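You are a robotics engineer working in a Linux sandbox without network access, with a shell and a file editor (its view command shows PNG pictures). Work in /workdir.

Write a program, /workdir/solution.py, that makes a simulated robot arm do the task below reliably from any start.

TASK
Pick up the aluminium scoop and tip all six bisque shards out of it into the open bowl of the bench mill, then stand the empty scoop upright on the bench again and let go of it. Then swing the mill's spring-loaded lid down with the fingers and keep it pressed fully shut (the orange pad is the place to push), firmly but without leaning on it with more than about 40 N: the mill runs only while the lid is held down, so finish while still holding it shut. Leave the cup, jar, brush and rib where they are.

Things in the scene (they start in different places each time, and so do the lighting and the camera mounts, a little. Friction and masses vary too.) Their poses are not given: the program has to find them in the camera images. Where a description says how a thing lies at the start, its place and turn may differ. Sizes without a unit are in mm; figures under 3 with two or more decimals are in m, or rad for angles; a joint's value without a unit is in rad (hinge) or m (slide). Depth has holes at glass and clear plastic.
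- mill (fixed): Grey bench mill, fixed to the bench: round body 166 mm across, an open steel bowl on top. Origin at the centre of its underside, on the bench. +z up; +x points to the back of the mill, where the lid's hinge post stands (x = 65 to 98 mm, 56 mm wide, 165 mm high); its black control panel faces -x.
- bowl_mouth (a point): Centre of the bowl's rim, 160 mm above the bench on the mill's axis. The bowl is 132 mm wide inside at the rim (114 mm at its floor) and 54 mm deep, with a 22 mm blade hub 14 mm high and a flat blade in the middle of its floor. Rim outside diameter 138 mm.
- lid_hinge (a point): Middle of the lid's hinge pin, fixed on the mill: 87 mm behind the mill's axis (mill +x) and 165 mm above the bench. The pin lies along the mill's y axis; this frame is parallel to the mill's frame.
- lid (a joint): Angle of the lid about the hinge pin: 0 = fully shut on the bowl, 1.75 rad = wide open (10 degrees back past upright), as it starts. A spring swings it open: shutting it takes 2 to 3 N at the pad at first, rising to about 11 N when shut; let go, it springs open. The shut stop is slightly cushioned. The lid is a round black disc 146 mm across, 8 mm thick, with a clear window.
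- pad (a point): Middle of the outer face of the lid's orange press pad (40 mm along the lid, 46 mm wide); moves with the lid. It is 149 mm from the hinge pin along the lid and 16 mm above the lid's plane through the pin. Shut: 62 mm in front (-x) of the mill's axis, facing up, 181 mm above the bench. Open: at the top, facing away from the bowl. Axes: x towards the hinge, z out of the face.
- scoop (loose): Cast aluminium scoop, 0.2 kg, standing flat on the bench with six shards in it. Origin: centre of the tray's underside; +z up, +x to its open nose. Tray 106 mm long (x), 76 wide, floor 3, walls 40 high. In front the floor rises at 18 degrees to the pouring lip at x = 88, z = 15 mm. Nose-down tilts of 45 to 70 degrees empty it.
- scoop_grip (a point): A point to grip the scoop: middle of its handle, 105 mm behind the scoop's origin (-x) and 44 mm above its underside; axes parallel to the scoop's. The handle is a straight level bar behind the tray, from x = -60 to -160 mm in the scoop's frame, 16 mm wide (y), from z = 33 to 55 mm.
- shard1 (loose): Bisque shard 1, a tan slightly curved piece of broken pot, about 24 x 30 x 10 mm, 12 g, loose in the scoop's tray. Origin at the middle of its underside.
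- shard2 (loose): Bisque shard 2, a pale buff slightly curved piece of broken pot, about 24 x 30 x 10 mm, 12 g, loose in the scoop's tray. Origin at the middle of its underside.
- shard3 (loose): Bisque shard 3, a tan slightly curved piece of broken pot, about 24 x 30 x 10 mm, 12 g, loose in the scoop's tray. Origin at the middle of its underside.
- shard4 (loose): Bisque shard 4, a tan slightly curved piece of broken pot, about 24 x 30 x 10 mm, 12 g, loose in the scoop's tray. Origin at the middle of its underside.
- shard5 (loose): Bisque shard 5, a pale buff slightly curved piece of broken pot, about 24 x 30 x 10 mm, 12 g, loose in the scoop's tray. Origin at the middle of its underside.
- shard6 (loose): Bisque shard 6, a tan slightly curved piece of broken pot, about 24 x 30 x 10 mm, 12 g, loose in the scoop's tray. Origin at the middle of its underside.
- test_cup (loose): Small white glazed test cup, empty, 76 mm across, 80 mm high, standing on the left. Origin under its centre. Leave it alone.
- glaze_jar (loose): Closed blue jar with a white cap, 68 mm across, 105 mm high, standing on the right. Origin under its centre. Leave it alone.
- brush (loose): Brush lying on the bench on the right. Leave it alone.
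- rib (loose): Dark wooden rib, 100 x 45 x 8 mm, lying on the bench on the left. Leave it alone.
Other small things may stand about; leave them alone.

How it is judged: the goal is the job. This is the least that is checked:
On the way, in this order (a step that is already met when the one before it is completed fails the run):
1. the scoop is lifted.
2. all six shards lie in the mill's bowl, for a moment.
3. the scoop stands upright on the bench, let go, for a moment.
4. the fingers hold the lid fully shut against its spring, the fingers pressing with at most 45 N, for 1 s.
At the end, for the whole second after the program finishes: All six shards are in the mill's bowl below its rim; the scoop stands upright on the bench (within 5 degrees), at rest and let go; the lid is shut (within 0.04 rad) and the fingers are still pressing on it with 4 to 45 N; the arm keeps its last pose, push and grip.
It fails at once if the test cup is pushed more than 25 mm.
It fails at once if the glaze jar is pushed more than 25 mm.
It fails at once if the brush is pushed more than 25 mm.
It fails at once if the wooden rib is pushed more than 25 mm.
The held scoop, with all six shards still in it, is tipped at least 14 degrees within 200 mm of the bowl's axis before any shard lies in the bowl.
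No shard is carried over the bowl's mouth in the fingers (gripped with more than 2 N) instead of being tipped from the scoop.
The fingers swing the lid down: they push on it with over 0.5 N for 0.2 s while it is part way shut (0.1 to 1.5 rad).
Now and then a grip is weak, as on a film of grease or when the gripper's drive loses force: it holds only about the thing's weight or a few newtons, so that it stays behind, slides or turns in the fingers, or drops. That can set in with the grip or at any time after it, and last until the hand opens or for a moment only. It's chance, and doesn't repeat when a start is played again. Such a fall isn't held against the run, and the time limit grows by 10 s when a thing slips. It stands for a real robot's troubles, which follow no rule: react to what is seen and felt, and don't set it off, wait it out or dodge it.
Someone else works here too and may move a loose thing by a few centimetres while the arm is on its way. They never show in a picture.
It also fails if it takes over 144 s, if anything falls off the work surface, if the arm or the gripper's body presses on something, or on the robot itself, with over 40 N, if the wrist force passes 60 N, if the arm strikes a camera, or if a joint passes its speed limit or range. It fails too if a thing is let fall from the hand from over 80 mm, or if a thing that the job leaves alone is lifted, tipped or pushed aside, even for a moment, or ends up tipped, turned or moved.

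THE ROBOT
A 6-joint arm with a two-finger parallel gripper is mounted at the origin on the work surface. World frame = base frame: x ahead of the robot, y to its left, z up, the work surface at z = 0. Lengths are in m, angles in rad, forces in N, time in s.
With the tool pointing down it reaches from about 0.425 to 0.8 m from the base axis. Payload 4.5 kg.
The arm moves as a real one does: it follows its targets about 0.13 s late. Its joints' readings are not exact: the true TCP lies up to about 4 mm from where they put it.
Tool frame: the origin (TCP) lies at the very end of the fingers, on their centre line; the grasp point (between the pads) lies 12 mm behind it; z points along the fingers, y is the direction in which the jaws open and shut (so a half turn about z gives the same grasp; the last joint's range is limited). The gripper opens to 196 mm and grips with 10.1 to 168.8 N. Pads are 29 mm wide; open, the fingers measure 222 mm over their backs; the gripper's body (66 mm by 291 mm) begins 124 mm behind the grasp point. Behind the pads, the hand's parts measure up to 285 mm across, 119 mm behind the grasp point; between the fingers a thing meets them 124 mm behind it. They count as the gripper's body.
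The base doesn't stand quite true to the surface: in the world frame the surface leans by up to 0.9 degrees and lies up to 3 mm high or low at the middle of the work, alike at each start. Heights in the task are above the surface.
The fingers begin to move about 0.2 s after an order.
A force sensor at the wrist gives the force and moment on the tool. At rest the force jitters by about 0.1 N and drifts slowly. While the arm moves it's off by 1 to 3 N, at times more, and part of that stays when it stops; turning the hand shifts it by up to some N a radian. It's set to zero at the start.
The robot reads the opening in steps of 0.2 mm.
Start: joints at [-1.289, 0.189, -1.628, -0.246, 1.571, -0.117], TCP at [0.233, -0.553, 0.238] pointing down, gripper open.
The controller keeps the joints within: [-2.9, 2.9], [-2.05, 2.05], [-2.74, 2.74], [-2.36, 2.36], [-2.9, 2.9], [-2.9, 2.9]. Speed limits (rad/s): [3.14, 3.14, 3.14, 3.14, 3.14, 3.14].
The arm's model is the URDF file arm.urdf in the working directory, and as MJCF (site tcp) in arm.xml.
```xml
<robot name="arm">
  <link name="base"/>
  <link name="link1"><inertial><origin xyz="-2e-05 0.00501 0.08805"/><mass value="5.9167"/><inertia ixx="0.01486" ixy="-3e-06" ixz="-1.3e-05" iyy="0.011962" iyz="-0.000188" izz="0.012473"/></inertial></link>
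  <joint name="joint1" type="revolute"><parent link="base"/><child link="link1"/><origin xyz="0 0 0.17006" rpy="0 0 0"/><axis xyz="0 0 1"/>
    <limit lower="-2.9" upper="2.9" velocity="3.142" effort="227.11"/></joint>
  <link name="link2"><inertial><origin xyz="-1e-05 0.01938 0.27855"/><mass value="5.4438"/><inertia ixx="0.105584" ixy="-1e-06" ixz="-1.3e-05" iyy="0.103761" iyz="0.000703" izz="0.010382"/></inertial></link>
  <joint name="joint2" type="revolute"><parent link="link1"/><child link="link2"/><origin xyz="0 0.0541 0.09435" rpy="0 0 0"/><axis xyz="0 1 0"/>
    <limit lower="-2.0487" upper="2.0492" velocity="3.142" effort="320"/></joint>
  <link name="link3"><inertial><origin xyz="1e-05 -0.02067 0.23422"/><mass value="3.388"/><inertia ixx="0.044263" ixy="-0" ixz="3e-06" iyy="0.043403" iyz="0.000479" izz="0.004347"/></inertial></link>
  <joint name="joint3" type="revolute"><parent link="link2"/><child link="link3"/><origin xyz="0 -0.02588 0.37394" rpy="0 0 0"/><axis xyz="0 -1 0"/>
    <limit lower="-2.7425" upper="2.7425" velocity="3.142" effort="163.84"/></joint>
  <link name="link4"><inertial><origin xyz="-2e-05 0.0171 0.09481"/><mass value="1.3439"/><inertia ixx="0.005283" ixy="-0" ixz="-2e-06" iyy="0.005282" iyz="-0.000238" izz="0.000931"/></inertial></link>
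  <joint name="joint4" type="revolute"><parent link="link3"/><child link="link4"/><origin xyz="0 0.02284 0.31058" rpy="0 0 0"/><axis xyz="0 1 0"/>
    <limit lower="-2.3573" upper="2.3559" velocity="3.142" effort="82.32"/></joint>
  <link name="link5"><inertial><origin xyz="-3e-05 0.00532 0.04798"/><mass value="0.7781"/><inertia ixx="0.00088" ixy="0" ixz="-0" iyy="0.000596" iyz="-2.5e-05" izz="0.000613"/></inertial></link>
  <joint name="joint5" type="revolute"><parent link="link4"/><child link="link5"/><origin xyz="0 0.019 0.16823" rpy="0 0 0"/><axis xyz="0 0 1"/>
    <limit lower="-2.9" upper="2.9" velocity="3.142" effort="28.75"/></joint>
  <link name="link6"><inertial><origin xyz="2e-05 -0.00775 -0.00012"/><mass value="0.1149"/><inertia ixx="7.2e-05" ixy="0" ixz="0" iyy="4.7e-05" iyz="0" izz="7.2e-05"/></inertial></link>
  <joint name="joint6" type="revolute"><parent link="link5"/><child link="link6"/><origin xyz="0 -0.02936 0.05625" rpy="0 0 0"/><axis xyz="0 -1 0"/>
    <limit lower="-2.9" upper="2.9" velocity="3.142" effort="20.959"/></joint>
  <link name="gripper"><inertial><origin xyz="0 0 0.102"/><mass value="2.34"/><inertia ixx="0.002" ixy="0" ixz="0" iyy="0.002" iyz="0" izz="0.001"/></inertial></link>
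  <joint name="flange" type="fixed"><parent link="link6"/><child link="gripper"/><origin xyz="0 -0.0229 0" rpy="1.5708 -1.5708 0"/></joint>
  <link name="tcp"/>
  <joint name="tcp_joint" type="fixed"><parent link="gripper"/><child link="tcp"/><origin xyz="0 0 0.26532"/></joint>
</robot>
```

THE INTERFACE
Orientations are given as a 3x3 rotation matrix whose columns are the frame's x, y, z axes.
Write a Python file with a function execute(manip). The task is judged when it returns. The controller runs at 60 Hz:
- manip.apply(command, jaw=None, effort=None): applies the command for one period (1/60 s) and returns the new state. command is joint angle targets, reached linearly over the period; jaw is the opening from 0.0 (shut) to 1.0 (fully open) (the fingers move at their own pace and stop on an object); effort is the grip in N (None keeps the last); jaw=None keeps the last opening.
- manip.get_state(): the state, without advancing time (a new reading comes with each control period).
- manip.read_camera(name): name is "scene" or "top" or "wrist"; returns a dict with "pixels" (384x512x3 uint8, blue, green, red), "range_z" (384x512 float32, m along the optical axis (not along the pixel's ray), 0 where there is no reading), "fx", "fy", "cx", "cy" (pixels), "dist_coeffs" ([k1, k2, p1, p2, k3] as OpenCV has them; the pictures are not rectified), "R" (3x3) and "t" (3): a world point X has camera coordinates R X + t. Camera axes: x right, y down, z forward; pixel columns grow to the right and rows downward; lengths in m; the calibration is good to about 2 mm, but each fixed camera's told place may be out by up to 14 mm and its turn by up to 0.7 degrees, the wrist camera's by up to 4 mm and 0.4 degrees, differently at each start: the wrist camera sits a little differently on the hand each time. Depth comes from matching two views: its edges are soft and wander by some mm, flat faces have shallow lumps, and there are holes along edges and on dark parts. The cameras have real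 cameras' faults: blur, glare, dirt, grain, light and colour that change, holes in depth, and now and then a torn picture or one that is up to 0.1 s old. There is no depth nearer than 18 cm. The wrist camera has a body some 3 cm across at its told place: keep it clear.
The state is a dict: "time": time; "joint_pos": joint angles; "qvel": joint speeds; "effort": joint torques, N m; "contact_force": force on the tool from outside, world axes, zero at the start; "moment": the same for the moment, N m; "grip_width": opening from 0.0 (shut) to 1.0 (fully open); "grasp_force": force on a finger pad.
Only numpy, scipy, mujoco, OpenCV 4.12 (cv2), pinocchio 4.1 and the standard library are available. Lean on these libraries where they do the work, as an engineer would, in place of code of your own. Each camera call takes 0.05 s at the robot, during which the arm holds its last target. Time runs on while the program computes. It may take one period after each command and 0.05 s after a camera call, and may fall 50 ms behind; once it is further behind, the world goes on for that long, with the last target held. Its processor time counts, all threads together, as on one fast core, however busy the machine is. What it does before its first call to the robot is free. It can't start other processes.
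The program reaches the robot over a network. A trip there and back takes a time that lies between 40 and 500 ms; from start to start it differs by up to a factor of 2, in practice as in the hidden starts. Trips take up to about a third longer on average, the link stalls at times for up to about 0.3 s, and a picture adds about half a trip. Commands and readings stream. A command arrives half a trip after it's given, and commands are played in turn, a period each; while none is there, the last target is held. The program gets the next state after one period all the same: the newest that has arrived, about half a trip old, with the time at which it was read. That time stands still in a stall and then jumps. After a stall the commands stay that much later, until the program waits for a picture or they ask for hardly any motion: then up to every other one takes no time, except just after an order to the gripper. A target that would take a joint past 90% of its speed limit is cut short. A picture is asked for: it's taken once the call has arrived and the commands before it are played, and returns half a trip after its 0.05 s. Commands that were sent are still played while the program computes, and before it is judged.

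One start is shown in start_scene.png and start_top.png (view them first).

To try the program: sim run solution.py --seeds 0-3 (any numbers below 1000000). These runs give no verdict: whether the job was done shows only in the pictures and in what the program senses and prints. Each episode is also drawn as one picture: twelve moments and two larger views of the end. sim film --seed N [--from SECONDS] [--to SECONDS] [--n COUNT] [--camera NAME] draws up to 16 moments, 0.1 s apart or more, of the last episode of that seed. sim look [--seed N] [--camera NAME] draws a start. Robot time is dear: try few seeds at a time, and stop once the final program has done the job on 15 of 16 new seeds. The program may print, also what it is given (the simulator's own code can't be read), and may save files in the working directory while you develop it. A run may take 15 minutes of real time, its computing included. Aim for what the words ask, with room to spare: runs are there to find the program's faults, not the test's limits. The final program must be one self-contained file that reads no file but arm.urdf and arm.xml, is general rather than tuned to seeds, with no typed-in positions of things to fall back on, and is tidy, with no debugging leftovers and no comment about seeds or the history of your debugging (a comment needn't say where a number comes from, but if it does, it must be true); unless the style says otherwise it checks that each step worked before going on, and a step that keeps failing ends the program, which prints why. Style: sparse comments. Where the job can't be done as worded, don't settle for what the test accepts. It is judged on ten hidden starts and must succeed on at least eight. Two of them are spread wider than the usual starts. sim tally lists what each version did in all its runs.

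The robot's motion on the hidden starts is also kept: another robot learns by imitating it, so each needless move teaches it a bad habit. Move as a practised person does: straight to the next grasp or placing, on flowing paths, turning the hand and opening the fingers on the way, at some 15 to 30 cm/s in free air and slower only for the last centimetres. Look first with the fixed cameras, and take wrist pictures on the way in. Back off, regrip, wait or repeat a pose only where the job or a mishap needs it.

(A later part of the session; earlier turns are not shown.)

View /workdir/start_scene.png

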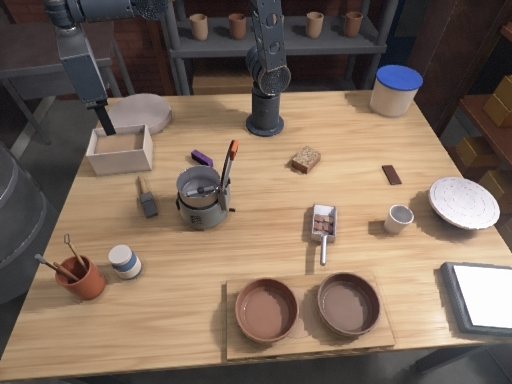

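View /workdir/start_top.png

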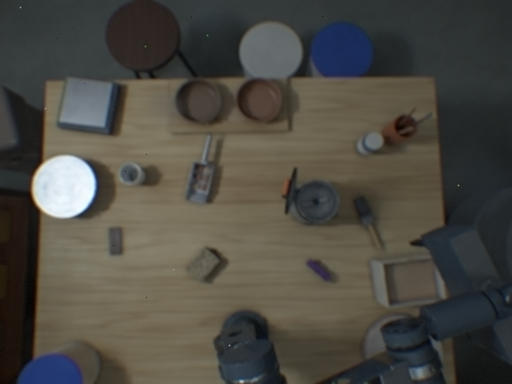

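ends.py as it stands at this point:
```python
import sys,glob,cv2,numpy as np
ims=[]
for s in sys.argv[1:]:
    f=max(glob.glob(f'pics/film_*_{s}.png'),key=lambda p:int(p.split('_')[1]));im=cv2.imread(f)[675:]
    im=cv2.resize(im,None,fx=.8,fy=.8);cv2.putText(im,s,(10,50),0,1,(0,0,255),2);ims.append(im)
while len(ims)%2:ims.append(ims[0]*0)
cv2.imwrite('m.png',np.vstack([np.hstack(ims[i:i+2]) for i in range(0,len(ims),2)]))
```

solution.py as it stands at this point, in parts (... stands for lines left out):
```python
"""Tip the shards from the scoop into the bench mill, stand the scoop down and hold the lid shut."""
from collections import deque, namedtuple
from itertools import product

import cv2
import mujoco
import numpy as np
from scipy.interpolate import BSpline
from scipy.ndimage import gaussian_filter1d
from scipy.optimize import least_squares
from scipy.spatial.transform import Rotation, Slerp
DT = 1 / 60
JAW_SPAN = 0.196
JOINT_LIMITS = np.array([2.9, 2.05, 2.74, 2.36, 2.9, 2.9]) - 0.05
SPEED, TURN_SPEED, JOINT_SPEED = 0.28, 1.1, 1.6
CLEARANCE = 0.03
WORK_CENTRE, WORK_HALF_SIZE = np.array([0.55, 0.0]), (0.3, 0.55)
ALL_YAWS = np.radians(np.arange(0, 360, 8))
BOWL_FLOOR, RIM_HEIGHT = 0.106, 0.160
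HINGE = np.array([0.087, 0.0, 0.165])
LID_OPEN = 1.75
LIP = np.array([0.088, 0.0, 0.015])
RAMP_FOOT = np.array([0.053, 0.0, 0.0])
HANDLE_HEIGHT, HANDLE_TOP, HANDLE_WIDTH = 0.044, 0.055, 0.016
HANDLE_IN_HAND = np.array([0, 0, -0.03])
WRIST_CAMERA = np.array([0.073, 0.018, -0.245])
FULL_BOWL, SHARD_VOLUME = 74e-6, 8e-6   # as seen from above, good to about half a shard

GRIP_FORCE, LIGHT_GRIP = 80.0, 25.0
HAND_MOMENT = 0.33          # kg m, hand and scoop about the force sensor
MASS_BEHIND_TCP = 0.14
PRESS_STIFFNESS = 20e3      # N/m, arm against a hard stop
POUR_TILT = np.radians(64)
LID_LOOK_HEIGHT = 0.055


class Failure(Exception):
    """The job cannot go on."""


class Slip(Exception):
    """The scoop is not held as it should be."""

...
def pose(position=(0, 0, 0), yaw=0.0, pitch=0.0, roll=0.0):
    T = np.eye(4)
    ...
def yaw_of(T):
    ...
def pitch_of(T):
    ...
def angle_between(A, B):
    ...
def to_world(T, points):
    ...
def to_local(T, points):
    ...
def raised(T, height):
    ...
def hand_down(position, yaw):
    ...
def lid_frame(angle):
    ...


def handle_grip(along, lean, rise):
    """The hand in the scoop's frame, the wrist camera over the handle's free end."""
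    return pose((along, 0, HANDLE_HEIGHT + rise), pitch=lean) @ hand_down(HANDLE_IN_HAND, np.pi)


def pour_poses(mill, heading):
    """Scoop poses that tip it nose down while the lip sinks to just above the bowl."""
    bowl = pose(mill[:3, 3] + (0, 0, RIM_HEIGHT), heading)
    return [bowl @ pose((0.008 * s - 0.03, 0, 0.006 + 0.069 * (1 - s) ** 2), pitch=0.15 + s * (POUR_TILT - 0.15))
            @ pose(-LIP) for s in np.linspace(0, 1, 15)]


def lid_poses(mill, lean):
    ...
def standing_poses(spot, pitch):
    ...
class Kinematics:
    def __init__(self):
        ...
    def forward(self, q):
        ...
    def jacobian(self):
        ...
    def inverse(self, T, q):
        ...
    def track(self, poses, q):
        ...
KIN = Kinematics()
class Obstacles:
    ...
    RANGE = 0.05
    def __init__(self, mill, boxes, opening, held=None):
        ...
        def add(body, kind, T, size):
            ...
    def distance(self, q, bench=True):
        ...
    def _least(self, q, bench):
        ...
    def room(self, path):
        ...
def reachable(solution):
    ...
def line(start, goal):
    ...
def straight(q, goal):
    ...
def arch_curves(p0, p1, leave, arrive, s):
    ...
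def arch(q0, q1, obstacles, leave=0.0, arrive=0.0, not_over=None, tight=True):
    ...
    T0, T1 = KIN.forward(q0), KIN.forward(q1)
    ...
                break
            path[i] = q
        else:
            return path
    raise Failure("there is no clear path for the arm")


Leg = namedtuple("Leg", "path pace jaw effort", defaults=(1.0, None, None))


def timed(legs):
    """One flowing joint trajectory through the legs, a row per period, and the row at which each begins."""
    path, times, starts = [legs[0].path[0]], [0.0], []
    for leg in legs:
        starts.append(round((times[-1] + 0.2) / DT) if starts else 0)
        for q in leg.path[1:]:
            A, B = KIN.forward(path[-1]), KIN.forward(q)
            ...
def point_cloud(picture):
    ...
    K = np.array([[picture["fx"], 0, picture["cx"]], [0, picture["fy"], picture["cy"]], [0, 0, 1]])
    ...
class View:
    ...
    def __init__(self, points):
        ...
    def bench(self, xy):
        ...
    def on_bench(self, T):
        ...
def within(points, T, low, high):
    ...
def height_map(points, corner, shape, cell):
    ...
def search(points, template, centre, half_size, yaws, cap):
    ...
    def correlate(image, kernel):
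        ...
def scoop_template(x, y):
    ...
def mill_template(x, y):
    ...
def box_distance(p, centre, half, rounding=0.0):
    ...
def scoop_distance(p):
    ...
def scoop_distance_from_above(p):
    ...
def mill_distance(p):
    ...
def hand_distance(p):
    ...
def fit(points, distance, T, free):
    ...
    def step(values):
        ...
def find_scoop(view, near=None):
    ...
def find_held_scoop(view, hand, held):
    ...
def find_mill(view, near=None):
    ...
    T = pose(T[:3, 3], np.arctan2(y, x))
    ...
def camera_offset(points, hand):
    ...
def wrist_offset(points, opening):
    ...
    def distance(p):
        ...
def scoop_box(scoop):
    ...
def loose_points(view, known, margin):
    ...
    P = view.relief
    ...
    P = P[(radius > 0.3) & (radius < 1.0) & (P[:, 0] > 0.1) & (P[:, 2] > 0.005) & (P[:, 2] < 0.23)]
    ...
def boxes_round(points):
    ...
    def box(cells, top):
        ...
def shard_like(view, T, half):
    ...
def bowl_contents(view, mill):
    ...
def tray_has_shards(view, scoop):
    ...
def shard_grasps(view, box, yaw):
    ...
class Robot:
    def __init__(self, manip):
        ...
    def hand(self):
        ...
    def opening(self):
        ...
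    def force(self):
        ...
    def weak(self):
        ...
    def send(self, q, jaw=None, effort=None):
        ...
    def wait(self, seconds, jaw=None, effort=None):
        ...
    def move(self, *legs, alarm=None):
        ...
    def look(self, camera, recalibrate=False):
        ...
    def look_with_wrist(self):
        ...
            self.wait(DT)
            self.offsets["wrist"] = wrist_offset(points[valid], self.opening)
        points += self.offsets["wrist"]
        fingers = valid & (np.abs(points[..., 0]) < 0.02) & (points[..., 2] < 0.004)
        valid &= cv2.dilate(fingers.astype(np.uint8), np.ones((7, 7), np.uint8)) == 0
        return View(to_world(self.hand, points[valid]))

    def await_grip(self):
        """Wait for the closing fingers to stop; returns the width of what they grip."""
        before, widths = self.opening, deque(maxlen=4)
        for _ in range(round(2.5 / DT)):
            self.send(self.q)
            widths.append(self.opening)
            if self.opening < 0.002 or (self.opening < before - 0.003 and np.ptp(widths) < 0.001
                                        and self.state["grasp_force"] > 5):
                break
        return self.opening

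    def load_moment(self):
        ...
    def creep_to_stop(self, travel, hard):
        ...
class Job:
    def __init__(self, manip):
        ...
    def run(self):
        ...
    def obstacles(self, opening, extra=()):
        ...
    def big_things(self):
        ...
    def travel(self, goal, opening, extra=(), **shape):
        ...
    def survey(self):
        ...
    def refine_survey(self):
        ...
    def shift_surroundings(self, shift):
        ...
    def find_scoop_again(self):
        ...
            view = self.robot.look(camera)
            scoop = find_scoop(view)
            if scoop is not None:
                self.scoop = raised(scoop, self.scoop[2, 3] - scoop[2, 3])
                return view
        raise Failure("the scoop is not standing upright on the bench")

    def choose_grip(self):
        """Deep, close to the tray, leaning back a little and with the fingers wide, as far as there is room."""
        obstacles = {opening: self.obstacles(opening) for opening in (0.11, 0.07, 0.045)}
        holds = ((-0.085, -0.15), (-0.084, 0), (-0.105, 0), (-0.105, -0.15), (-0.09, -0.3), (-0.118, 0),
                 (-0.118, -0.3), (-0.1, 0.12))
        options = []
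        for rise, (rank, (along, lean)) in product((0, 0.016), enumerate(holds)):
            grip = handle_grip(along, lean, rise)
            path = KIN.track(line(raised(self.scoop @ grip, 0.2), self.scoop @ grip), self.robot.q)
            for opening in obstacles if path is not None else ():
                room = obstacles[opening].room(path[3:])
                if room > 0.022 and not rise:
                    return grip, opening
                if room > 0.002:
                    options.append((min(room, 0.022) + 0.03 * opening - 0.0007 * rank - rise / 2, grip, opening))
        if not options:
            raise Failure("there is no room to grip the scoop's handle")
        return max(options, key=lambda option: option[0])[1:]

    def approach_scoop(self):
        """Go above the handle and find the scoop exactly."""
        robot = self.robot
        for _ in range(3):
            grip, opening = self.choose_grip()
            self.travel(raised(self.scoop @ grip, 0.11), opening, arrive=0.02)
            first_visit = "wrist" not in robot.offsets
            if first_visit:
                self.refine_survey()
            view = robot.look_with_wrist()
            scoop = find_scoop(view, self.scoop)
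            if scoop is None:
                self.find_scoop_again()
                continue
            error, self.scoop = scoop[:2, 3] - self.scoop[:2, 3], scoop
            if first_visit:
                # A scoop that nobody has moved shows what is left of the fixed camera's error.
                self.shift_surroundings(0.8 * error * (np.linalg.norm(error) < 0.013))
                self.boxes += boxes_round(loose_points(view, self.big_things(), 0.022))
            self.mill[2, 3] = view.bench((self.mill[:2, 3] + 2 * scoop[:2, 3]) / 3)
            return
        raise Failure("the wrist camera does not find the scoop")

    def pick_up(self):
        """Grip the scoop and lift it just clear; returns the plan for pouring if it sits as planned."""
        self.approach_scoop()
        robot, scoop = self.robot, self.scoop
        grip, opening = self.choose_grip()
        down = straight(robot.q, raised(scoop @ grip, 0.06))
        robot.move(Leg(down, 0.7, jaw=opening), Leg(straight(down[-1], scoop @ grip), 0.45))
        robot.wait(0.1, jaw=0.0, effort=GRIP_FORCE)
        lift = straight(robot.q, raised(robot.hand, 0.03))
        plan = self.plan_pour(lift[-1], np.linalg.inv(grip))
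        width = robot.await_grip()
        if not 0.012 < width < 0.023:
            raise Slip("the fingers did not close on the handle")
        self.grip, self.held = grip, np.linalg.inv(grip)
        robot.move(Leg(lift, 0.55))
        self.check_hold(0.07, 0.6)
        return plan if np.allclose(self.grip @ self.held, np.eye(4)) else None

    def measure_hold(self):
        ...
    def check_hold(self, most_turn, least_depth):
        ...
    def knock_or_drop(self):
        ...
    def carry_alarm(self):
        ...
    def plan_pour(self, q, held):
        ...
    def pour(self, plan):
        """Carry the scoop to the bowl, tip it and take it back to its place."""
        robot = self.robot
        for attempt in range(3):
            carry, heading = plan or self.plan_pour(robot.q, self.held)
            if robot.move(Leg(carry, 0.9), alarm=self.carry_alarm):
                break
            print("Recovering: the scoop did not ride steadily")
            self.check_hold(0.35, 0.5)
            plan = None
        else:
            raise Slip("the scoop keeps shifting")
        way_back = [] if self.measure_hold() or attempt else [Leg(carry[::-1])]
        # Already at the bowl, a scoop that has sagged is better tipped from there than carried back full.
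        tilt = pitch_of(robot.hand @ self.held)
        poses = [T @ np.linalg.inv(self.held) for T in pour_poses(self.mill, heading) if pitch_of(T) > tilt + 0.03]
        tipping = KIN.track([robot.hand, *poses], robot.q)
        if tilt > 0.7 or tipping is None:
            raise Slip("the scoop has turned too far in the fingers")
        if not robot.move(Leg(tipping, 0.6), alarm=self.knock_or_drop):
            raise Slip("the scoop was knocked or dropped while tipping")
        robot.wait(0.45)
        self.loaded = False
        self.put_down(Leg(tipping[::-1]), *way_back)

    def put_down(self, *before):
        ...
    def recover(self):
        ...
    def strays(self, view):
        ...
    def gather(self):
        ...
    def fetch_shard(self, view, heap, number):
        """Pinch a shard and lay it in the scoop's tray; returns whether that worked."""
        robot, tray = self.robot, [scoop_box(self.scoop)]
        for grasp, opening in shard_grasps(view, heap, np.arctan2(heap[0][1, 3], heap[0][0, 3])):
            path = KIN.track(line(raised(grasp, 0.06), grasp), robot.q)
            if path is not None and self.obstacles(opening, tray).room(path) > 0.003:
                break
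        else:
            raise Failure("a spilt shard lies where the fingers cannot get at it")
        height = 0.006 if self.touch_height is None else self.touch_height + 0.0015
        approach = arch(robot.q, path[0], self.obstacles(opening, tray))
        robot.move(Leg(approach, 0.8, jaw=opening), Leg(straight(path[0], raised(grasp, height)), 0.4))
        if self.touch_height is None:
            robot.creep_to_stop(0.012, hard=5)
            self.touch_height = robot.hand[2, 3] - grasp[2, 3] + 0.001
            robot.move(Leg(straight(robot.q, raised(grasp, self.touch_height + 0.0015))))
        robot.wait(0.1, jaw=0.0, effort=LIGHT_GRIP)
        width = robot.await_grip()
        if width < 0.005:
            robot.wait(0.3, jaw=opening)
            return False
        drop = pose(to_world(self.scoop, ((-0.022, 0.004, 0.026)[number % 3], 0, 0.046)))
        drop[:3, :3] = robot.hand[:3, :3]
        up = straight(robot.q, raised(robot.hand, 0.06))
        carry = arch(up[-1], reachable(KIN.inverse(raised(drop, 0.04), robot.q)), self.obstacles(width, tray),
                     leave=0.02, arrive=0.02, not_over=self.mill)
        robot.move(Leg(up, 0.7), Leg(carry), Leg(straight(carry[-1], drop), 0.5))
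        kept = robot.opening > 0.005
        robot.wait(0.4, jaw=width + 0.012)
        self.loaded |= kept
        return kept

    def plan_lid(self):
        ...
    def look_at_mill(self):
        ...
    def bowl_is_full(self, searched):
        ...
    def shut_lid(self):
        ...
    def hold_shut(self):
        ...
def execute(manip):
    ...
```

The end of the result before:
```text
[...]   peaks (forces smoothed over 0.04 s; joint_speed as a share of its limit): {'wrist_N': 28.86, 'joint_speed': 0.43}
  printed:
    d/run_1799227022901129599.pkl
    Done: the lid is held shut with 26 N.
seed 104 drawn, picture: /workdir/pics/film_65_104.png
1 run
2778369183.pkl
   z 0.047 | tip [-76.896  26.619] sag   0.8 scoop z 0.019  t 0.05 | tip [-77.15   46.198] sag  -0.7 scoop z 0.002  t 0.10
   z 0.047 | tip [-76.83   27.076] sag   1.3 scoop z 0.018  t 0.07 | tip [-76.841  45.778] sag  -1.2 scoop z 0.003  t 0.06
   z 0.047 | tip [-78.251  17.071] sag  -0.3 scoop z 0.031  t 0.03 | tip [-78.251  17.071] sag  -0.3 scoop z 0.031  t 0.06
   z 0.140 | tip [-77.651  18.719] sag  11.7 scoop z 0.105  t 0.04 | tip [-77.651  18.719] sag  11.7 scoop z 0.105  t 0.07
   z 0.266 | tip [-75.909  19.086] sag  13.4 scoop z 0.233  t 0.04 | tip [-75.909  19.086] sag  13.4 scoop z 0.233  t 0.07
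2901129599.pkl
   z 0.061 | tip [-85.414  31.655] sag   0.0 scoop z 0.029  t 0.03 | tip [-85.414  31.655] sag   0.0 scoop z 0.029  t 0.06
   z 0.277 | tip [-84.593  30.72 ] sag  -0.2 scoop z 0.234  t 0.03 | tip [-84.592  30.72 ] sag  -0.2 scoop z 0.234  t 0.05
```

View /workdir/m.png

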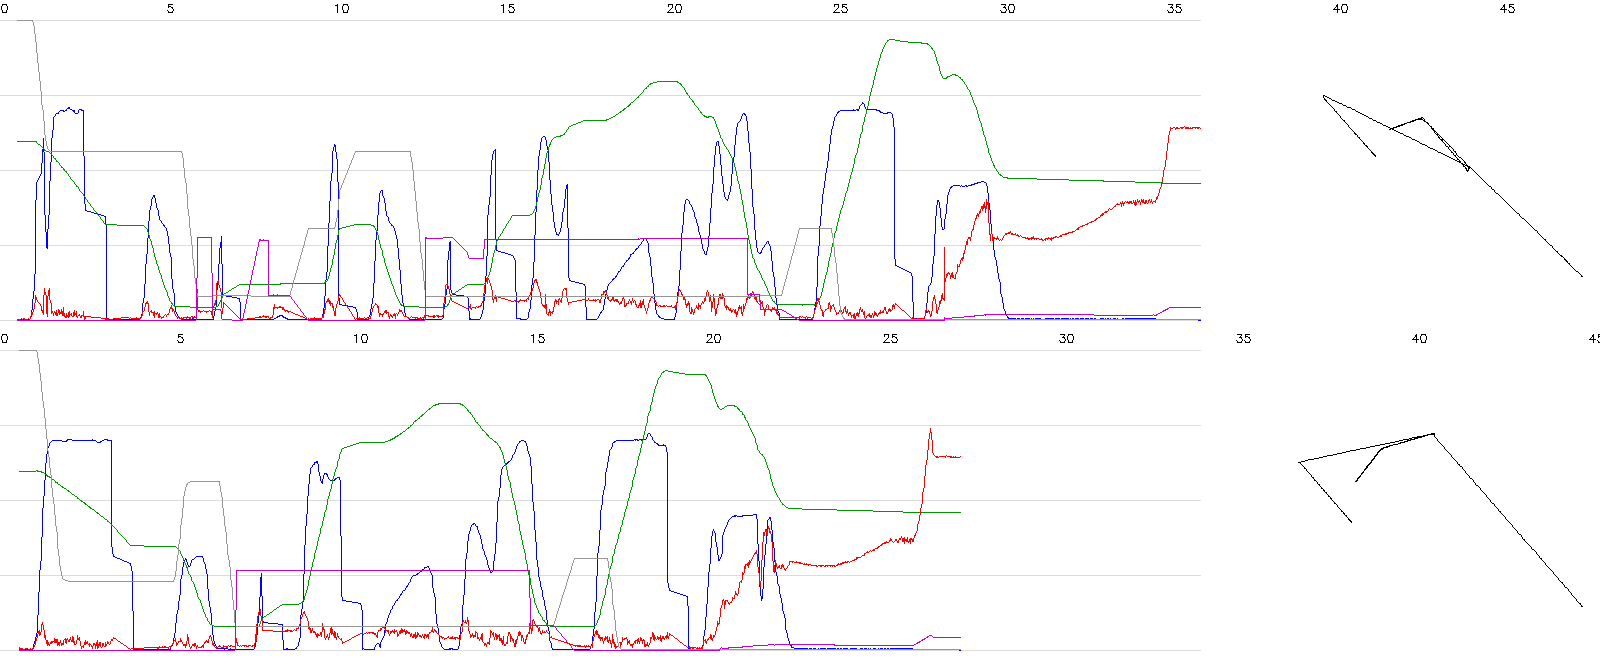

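```bash
cd /workdir && awk 'length>116' solution.py; sim run solution.py --seeds 120-123; python3 ends.py 120 121 122 123
```

View /workdir/m.png

```text
seed 120: ran (28.97 s, 0.33 s of it while the program computed)
  peaks (forces smoothed over 0.04 s; joint_speed as a share of its limit): {'wrist_N': 25.08, 'joint_speed': 0.42}
  printed:
    Done: the lid is held shut with 25 N.
seed 121: ran (29.2 s, 0.29 s of it while the program computed)
  peaks (forces smoothed over 0.04 s; joint_speed as a share of its limit): {'wrist_N': 26.41, 'joint_speed': 0.37}
  printed:
    Done: the lid is held shut with 25 N.
seed 122: ran (31.91 s, 0.3 s of it while the program computed)
  peaks (forces smoothed over 0.04 s; joint_speed as a share of its limit): {'wrist_N': 26.56, 'joint_speed': 0.38}
  printed:
    Done: the lid is held shut with 27 N.
seed 123: ran (33.12 s, 0.84 s of it while the program computed)
  peaks (forces smoothed over 0.04 s; joint_speed as a share of its limit): {'wrist_N': 26.5, 'joint_speed': 0.37}
  printed:
    Done: the lid is held shut with 26 N.
seed 120 drawn, picture: /workdir/pics/film_69_120.png
seed 121 drawn, picture: /workdir/pics/film_69_121.png
seed 122 drawn, picture: /workdir/pics/film_69_122.png
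seed 123 drawn, picture: /workdir/pics/film_69_123.png
4 run
```

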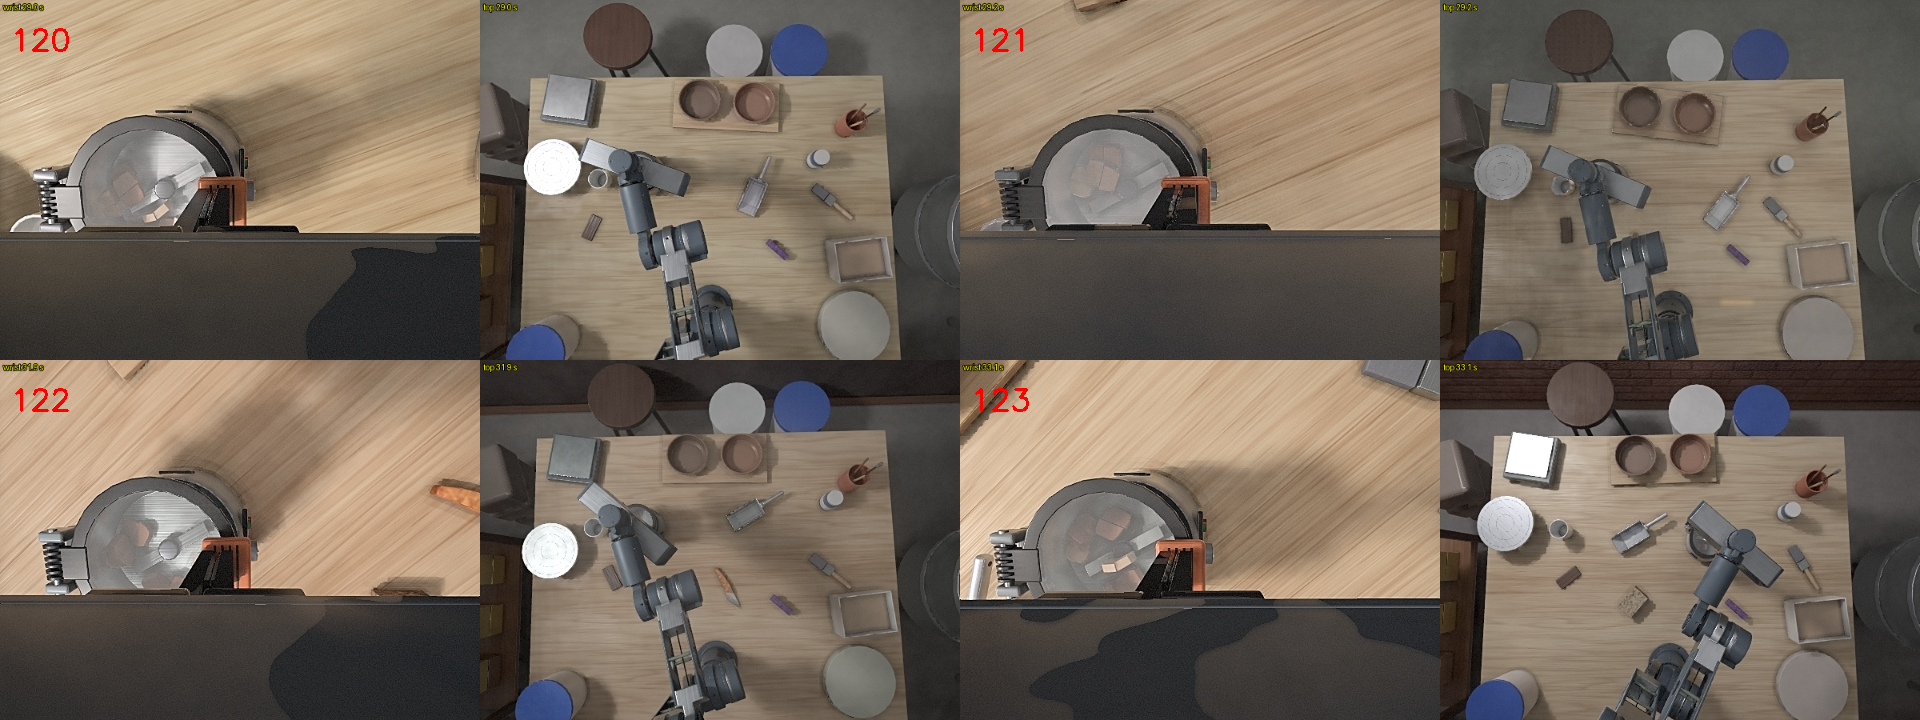

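```bash
cd /workdir && sim run solution.py --seeds 124-127; python3 ends.py 124 125 126 127
```

View /workdir/m.png

```text
seed 124: stopped at 5.01 s: the arm or the gripper's body pressed on something with over 40 N (gripper body/arm wrist3 on lid_c2) (5.01 s, 0.53 s of it while the program computed)
  peaks (forces smoothed over 0.04 s; joint_speed as a share of its limit): {'wrist_N': 39.89, 'joint_speed': 0.28}
seed 125: ran (27.91 s, 0.24 s of it while the program computed)
  peaks (forces smoothed over 0.04 s; joint_speed as a share of its limit): {'wrist_N': 26.28, 'joint_speed': 0.45}
  printed:
    Done: the lid is held shut with 26 N.
seed 126: ran (35.49 s, 0.38 s of it while the program computed)
  peaks (forces smoothed over 0.04 s; joint_speed as a share of its limit): {'wrist_N': 27.03, 'joint_speed': 0.43}
  printed:
    Done: the lid is held shut with 24 N.
seed 127: ran (31.01 s, 0.31 s of it while the program computed)
  peaks (forces smoothed over 0.04 s; joint_speed as a share of its limit): {'wrist_N': 28.02, 'joint_speed': 0.46}
  printed:
    Done: the lid is held shut with 25 N.
seed 124 drawn, picture: /workdir/pics/film_73_124.png
seed 125 drawn, picture: /workdir/pics/film_73_125.png
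seed 126 drawn, picture: /workdir/pics/film_73_126.png
seed 127 drawn, picture: /workdir/pics/film_73_127.png
4 run
```

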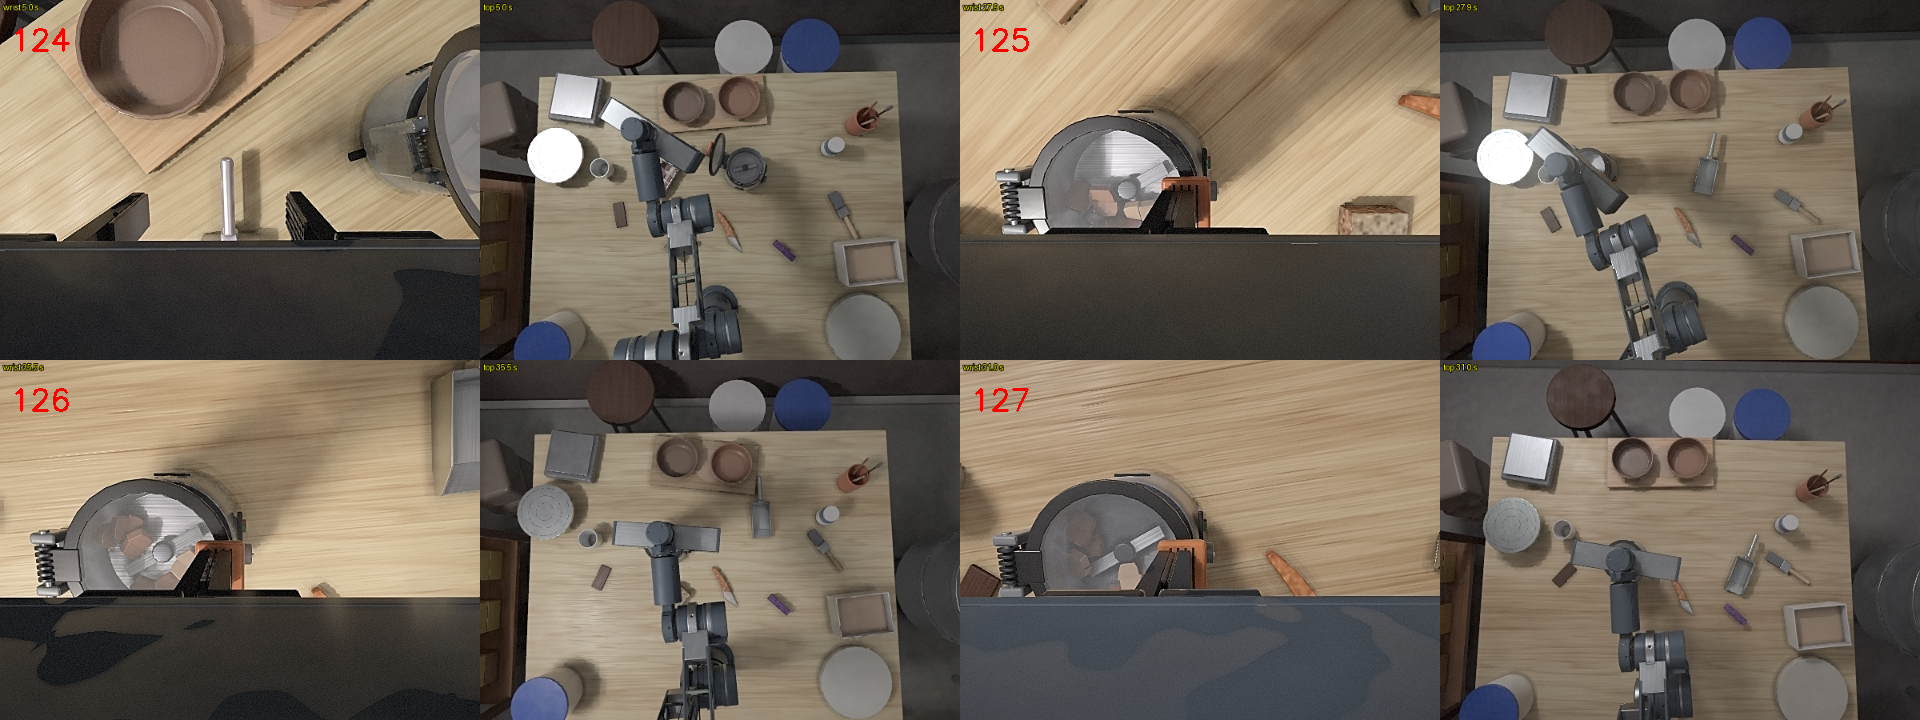

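View /workdir/pics/film_73_124.png

```bash
cd /workdir && cat > cap2.py <<'E'

def _execute(m):
    j=Job(m);j.survey();r=j.robot
    grip,opening=j.choose_grip()
    print(j.mill[:3,3],np.degrees(yaw_of(j.mill)),j.scoop[:3,3],np.degrees(yaw_of(j.scoop)),grip[:3,3],grip[0,2],opening,r.offsets)
    r.look('scene');r.wait(.1)
E
cat solution.py wrap.py cap2.py > dev.py; sim run dev.py --seeds 124
```

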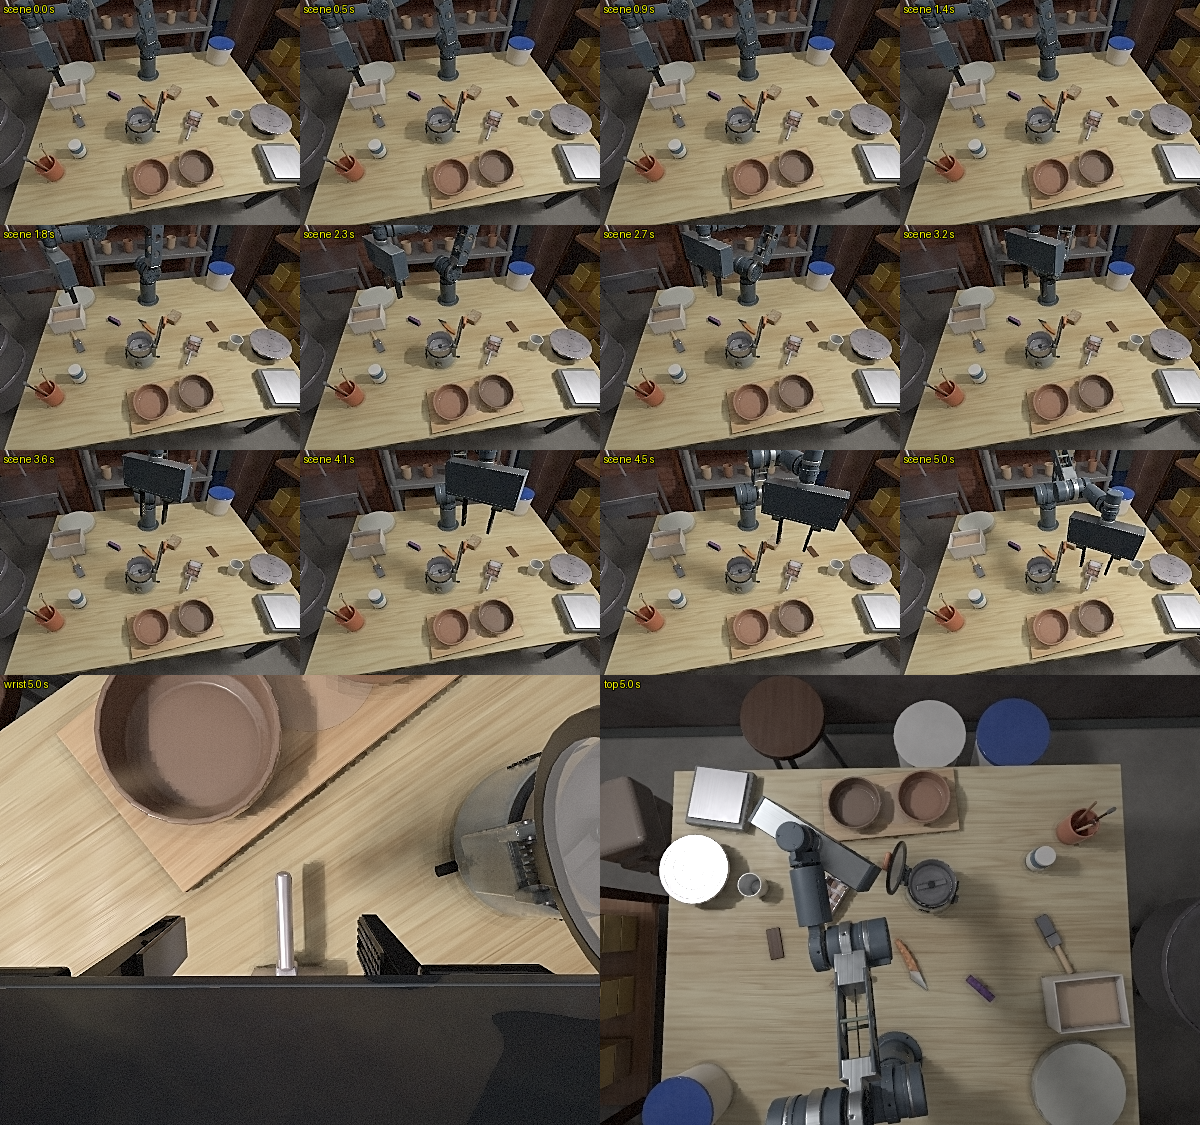

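```text
seed 124: ran (2.72 s, 0.2 s of it while the program computed)
  peaks (forces smoothed over 0.04 s; joint_speed as a share of its limit): {'wrist_N': 0.05, 'joint_speed': 0.0}
  printed:
    d/run_1799227309459146843.pkl
    [ 0.5486 -0.1171  0.0041] 74.07411182348547 [0.5331 0.2059 0.0057] 147.56272832945174 [-0.1036  0.      0.0142] -0.11971220728891936 0.11 {'top': array([-0.014 ,  0.0018, -0.0012])}
seed 124 drawn, picture: /workdir/pics/film_74_124.png
1 run
```

```bash
cd /workdir && cat > t23.py <<'E'
import sys,glob,pickle,numpy as np,cv2,time,solution as S
exec(open('t15.py').read().split('for f in')[0])
L,P=pickle.load(open('d/run_1799227309459146843.pkl','rb'));m=M(L);j=S.Job(m);m.pic=P[0][2];j.survey();r=j.robot
o=j.obstacles(.11)
for al,le in ((-.085,-.15),(-.084,0),(-.1,.12)):
  for sh in (0,.025,-.025,-.045):
    g=S.pose((0,sh,0))@S.handle_grip(al,le,0);path=S.KIN.track(S.line(S.raised(j.scoop@g,.2),j.scoop@g),r.q)
    print(al,le,sh,np.array([o.distance(q,False) for q in path])*1e3)
m.pic=P[1][2];v=r.look('scene');mm=S.find_mill(v);sc=S.find_scoop(v);print(mm[:3,3],np.degrees(S.yaw_of(mm)),sc[:3,3],j.mill[:3,3],j.scoop[:3,3])
E
python3 t23.py; cat mock.py
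```

```text
-0.085 -0.15 0 [10.138 -4.934 -6.16  -7.387 -8.613 -9.839 -5.189  7.904]
-0.085 -0.15 0.025 [  8.211  -8.646 -19.665 -21.145 -22.561 -25.724 -20.773 -15.681]
-0.085 -0.15 -0.025 [22.661 19.012 17.786 16.56  15.334 14.107 18.396 25.978]
-0.085 -0.15 -0.045 [40.498 38.17  36.943 35.717 34.71  33.265 37.264 30.067]
-0.084 0 0 [19.53   9.476  9.476  9.476  9.574  9.476 10.418 14.395]
-0.084 0 0.025 [ 19.522   4.561 -12.048 -12.048 -12.049 -12.048 -12.049  -6.992]
-0.084 0 -0.025 [29.773 24.36  24.36  24.36  24.36  24.36  27.22  32.343]
-0.084 0 -0.045 [46.639 43.384 43.384 43.384 43.384 43.384 38.173 27.329]
-0.1 0.12 0 [20.812  6.1    8.406 11.587 13.088 14.337 15.613 19.685]
-0.1 0.12 0.025 [ 20.233   5.456 -12.684 -11.41  -10.106  -8.769  -7.396  -3.9  ]
-0.1 0.12 -0.025 [30.809 23.399 24.588 26.173 28.086 30.267 33.069 16.597]
-0.1 0.12 -0.045 [46.946 42.563 43.542 44.527 45.678 47.05  29.658  7.842]
[ 0.546 -0.109  0.003] 74.82807392069498 [0.523 0.216 0.007] [ 0.549 -0.117  0.004] [0.533 0.206 0.006]
import sys,time,builtins,numpy as np
import solution as S
from solution import *
np.set_printoptions(precision=3,suppress=True,linewidth=170)
class M:
    def __init__(s): s.q=np.array([-1.289,.189,-1.628,-.246,1.571,-.117]);s.t=0;s.w=1.;s.Q=[];s.hold=False
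    def get_state(s):
        z=KIN.forward(s.q)[2,3]
        return dict(time=s.t,joint_pos=s.q,qvel=np.zeros(6),contact_force=np.array([0,0,11+np.clip((.179-z)*14e3,0,10)])*s.lid if hasattr(s,'lid') else np.zeros(3),moment=np.zeros(3),grip_width=s.w,grasp_force=80.*(s.w<.1))
    def apply(s,q,jaw=None,effort=None):
        s.q=q;s.t+=DT;s.Q.append(q)
        if jaw is not None:s.w=max(jaw,.08 if effort==80 else 0)
        return s.get_state()
class V:
    def bench(s,xy):return 0.
def trial(k,wide,verbose=False):
    r=np.random.default_rng(k);side=r.choice([-1,1]);e=wide
    boxes=[(pose((.845,-.03,.033)),(.1,.22,.033)),(pose((.645,-.46,.055)),(.04,.04,.055)),(pose((.53,.46,.04)),(.045,.045,.04)),(pose((.73,-.58,.1)),(.055,.055,.1)),(pose((.55,.665,.042)),(.11,.11,.042)),(pose((.195,-.573,.057)),(.08,.107,.057)),(pose((.28,.145,.023)),(.03,.044,.023)),(pose((.43,-.45,.012)),(.09,.025,.012))]
    while 1:
        mill=pose((r.uniform(.45-.04*e,.59+.04*e),side*r.uniform(.1-.04*e,.3+.04*e),0),np.radians(r.uniform(38-15*e,88+15*e)))
        sc=pose((r.uniform(.47-.04*e,.61+.04*e),-side*r.uniform(.13-.04*e,.29+.04*e),0),np.radians(r.uniform(122-15*e,178+15*e)))
        pts=to_world(sc,[(x,y,.02) for x,y in ((-.16,0),(-.11,0),(-.055,.038),(-.055,-.038),(.088,.038),(.088,-.038))])
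        if np.linalg.norm(mill[:2,3]-sc[:2,3])>.32 and min(box_distance(to_local(T,pts),0,h).min() for T,h in boxes)>.02:break
    m=M();j=Job(m);pics=[]
    Robot.look=Robot.look_with_wrist=lambda s,c=None,**k:(s.offsets.setdefault('top',np.zeros(3)),V())[1]
    Robot.load_moment=lambda s:None
    S.find_mill=lambda v,n=None:mill.copy();S.find_scoop=lambda v,n=None:sc.copy();S.find_held_scoop=lambda v,h,b:b
    S.loose_points=lambda *a:None;S.boxes_round=lambda p:list(boxes);Job.strays=lambda s,v:[];S.bowl_contents=lambda v,mm:(setattr(m,'lid',1),1)[1]
    log=[];S.print=lambda *a:log.append(a)
    t=time.process_time()
    try:j.run();res='ok'
    except Failure as f:res=str(f)
    t=time.process_time()-t
    h=[a for a in log if a[0]=='heading'];g=[a for a in log if a[0]=='grip']
    if res!='ok' or verbose or t>1.5:print(k,res,'T %.1f cpu %.1f'%(m.t,t),'mill',mill[:2,3],round(np.degrees(yaw_of(mill))),'scoop',sc[:2,3],round(np.degrees(yaw_of(sc))%360),np.round([g[0][1][0],g[0][2],g[0][3]],3) if g else '',[(round(a[1]),round(a[2],3)) for a in h])
    return res=='ok',m.t,m
if __name__=='__main__':
    R=[trial(k,float(sys.argv[1]),len(sys.argv)>3)[:2] for k in range(int(sys.argv[2]))];R=np.array(R);print(R[:,0].mean(),np.percentile(R[R[:,0]>0,1],[0,50,100]))
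```

```bash
cd /workdir && cp solution.py v_before.py && python3 - <<'E'
s=open('solution.py').read()
def rep(a,b):
    global s
    assert s.count(a)==1,a
    s=s.replace(a,b)
rep('''def pour_poses(mill, heading):''','''def grip_choices():
    """Deep, near the tray, leaning back a little and with the fingers wide is best; the rest cost room."""
    holds = ((-0.085, -0.15), (-0.084, 0), (-0.105, 0), (-0.105, -0.15), (-0.09, -0.3), (-0.118, 0),
             (-0.118, -0.3), (-0.1, 0.12))
    choices = [GripChoice(0.0007 * rank + 0.03 * (0.11 - opening) + rise / 2, handle_grip(*hold, rise), opening, 0)
               for (rank, hold), rise, opening in product(enumerate(holds), (0, 0.016), (0.11, 0.07, 0.045))]
    choices += [GripChoice(0.0007 * rank + 0.003 + 0.12 * abs(aside), handle_grip(*hold, 0),
                           0.06 + 2 * abs(aside), aside)
                for (rank, hold), aside in product(enumerate(holds[:2]), (0.025, -0.025, 0.045, -0.045))]
    return sorted(choices, key=lambda choice: choice.cost)


def pour_poses(mill, heading):''')
rep('''class Failure(Exception):''','''# aside: how far the hand stands to the scoop's left, so that the closing fingers draw the scoop there
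GripChoice = namedtuple("GripChoice", "cost grip opening aside")
Leg = namedtuple("Leg", "path pace jaw effort", defaults=(1.0, None, None))


class Failure(Exception):''')
rep('''Leg = namedtuple("Leg", "path pace jaw effort", defaults=(1.0, None, None))


def timed''','''def timed''')
s=s.replace("LID_LOOK_HEIGHT = 0.055\n\n\n# aside","LID_LOOK_HEIGHT = 0.055\n\n# aside")
a=s[s.index('    def choose_grip'):s.index('            first_visit = ')]
b='''    def choose_grip(self):
        """The best grip for the room there is, and a height to look from that keeps well clear of the lid."""
        best, most, enough = None, -np.inf, 0.022
        obstacles = cache(self.obstacles)
        for choice in grip_choices():
            if enough - choice.cost <= most:
                break
            goal = self.scoop @ pose((0, choice.aside, 0)) @ choice.grip
            path = KIN.track(line(raised(goal, 0.2), goal), self.robot.q)
            if path is None:
                continue
            above = obstacles(choice.opening).room(path[:4])
            room = min(enough, above, obstacles(choice.opening).room(path[4:]))
            if choice.aside:
                drawn = Obstacles(self.mill, self.boxes, HANDLE_WIDTH, np.linalg.inv(choice.grip))
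                room = min(room, drawn.room(path[-1:]))
            if room > 0.003 and room - choice.cost > most:
                best, most = (choice, 0.11 if above > CLEARANCE else 0.23), room - choice.cost
        if best is None:
            raise Failure("there is no room to grip the scoop's handle")
        return best

    def approach_scoop(self):
        """Go above the handle and find the scoop exactly."""
        robot = self.robot
        for _ in range(3):
            (_, grip, opening, aside), height = self.choose_grip()
            self.travel(self.scoop @ pose((0, aside, height)) @ grip, opening, arrive=0.02)
'''
rep(a,b)
rep('''        robot, scoop = self.robot, self.scoop
        grip, opening = self.choose_grip()
''','''        robot = self.robot
        (_, grip, opening, aside), _ = self.choose_grip()
        self.scoop = scoop = self.scoop @ pose((0, aside, 0))
''')
rep('''        robot.wait(0.1, jaw=0.0, effort=GRIP_FORCE)
''','''        if aside:
            for jaw in np.geomspace(opening, HANDLE_WIDTH, 70):
                robot.send(robot.q, jaw, GRIP_FORCE)
        robot.wait(0.1, jaw=0.0, effort=GRIP_FORCE)
''')
rep('''    def await_grip(self):
        """Wait for the closing fingers to stop; returns the width of what they grip."""
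        before, widths = self.opening, deque(maxlen=4)
''','''    def await_grip(self, before):
        """Wait for the fingers to close from the given opening; returns the width of what they grip."""
        widths = deque(maxlen=4)
''')
s=s.replace("robot.await_grip()","robot.await_grip(opening)")
rep("from itertools import product","from functools import cache\nfrom itertools import product")
open('solution.py','w').write(s)
t=open('mock.py').read()
t=t.replace("S.find_scoop=lambda v,n=None:sc.copy()","S.find_scoop=lambda v,n=None:(sc if n is None else n).copy()").replace(">.32 and",">.29 and")
t=t.replace("    t=time.process_time()\n    try:","    cg=j.choose_grip;CH=[];j.choose_grip=lambda:(CH.append(cg()),CH[-1])[1]\n    t=time.process_time()\n    try:")
t=t.replace("or t>1.5:print(k,res,","or t>2.5 or (CH and (CH[0][0].cost>0 or CH[0][1]>.2)):print(k,res,CH and (round(CH[0][0].cost,4),CH[0][0].aside,CH[0][1]),")
t=t.replace("side=r.choice([-1,1])","side=r.choice([-1,-1,-1,1])")
open('mock.py','w').write(t)
E
python3 -V; awk 'length>116' solution.py; echo 'print(j.choose_grip())' >> t23.py; python3 t23.py | tail -5; python3 mock.py 1 150
```

```text
Python 3.13.15
[ 0.546 -0.109  0.003] 74.82807392069498 [0.523 0.216 0.007] [ 0.549 -0.117  0.004] [0.533 0.206 0.006]
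(GripChoice(cost=0.0067, grip=array([[-1.   ,  0.   ,  0.   , -0.084],
       [ 0.   ,  1.   ,  0.   ,  0.   ],
       [ 0.   ,  0.   , -1.   ,  0.014],
       [ 0.   ,  0.   ,  0.   ,  1.   ]]), opening=0.11, aside=-0.025), 0.23)
0 ok (0.0012, 0, 0.11) T 21.0 cpu 0.3 mill [0.469 0.071] 24 scoop [ 0.609 -0.309] 159  []
1 ok (0.006, -0.025, 0.11) T 26.6 cpu 2.9 mill [ 0.619 -0.1  ] 99 scoop [0.499 0.192] 178  []
7 ok (0.0019, 0, 0.11) T 22.5 cpu 0.4 mill [0.607 0.277] 41 scoop [ 0.496 -0.3  ] 107  []
13 ok (0.0012, 0, 0.11) T 22.4 cpu 0.3 mill [0.598 0.287] 44 scoop [ 0.447 -0.317] 160  []
15 ok (0.0007, 0, 0.11) T 21.8 cpu 0.3 mill [0.486 0.188] 101 scoop [ 0.602 -0.293] 155  []
16 ok (0.0007, 0, 0.11) T 24.0 cpu 0.4 mill [ 0.598 -0.072] 87 scoop [0.471 0.257] 120  []
26 ok (0.0007, 0, 0.11) T 20.8 cpu 0.3 mill [0.462 0.079] 80 scoop [ 0.609 -0.222] 162  []
27 ok (0.006, 0.025, 0.11) T 27.0 cpu 2.0 mill [ 0.479 -0.094] 49 scoop [0.635 0.28 ] 108  []
30 ok (0.0049, 0, 0.11) T 25.9 cpu 1.4 mill [ 0.504 -0.086] 70 scoop [0.602 0.298] 135  []
31 ok (0.0007, 0, 0.11) T 24.5 cpu 1.5 mill [ 0.425 -0.248] 61 scoop [0.579 0.1  ] 111  []
37 ok (0.0061, 0, 0.11) T 25.6 cpu 0.9 mill [ 0.424 -0.111] 32 scoop [0.617 0.258] 128  []
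38 ok (0.006, -0.025, 0.23) T 27.9 cpu 2.2 mill [ 0.519 -0.183] 62 scoop [0.46  0.108] 170  []
52 ok (0.0012, 0, 0.11) T 21.1 cpu 0.3 mill [0.413 0.128] 99 scoop [ 0.627 -0.204] 117  []
54 ok (0.0091, -0.045, 0.23) T 26.3 cpu 1.2 mill [ 0.524 -0.082] 69 scoop [0.449 0.199] 164  []
60 ok (0.0019, 0, 0.11) T 22.4 cpu 0.4 mill [ 0.416 -0.075] 102 scoop [0.62  0.222] 190  []
61 ok (0.0012, 0, 0.11) T 26.4 cpu 1.1 mill [ 0.58  -0.248] 80 scoop [0.525 0.329] 193  []
63 ok (0.0084, 0.045, 0.11) T 22.9 cpu 0.5 mill [ 0.628 -0.115] 63 scoop [0.474 0.131] 139  []
68 ok (0.0027, 0, 0.11) T 24.9 cpu 0.5 mill [ 0.597 -0.249] 73 scoop [0.645 0.256] 118  []
70 ok (0.0007, 0, 0.11) T 25.5 cpu 1.7 mill [ 0.569 -0.15 ] 100 scoop [0.593 0.2  ] 125  []
77 ok (0.0, 0, 0.23) T 26.2 cpu 1.5 mill [ 0.531 -0.128] 50 scoop [0.5   0.184] 176  []
87 ok (0.0012, 0, 0.11) T 23.6 cpu 0.7 mill [ 0.52  -0.265] 47 scoop [0.634 0.091] 111  []
95 ok (0.0007, 0, 0.11) T 22.7 cpu 0.4 mill [ 0.611 -0.123] 53 scoop [0.52  0.204] 121  []
106 ok (0.0007, 0, 0.11) T 25.2 cpu 0.4 mill [ 0.626 -0.115] 49 scoop [0.649 0.303] 183  []
107 ok (0.0091, -0.045, 0.11) T 26.1 cpu 1.5 mill [ 0.515 -0.201] 82 scoop [0.538 0.108] 143  []
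113 there is no room to grip the scoop's handle [] T 0.0 cpu 0.2 mill [ 0.448 -0.073] 80 scoop [0.537 0.237] 132  []
115 ok (0.0007, 0, 0.11) T 23.7 cpu 0.9 mill [ 0.543 -0.212] 89 scoop [0.43  0.118] 161  []
120 ok (0.0042, 0, 0.11) T 25.2 cpu 2.2 mill [ 0.423 -0.13 ] 75 scoop [0.557 0.225] 154  []
126 ok (0.0007, 0, 0.11) T 22.6 cpu 0.4 mill [ 0.617 -0.209] 33 scoop [0.602 0.115] 116  []
130 ok (0.0091, 0.045, 0.11) T 25.5 cpu 1.6 mill [ 0.427 -0.146] 56 scoop [0.596 0.2  ] 108  []
131 ok (0.0012, 0, 0.11) T 25.7 cpu 0.3 mill [ 0.542 -0.209] 35 scoop [0.448 0.327] 184  []
132 ok (0.0019, 0, 0.11) T 21.9 cpu 0.3 mill [0.587 0.269] 94 scoop [ 0.614 -0.236] 153  []
141 ok (0.0007, 0, 0.11) T 23.1 cpu 0.3 mill [ 0.629 -0.061] 37 scoop [0.549 0.234] 140  []
143 ok (0.0027, 0, 0.11) T 21.9 cpu 0.3 mill [0.625 0.202] 75 scoop [ 0.586 -0.302] 140  []
145 ok (0.0007, 0, 0.11) T 24.0 cpu 1.3 mill [ 0.58  -0.134] 96 scoop [0.492 0.192] 131  []
146 ok (0.0012, 0, 0.11) T 20.6 cpu 0.3 mill [0.493 0.179] 50 scoop [ 0.629 -0.128] 117  []
0.9933333333333333 [20.05  24.083 27.917]
```

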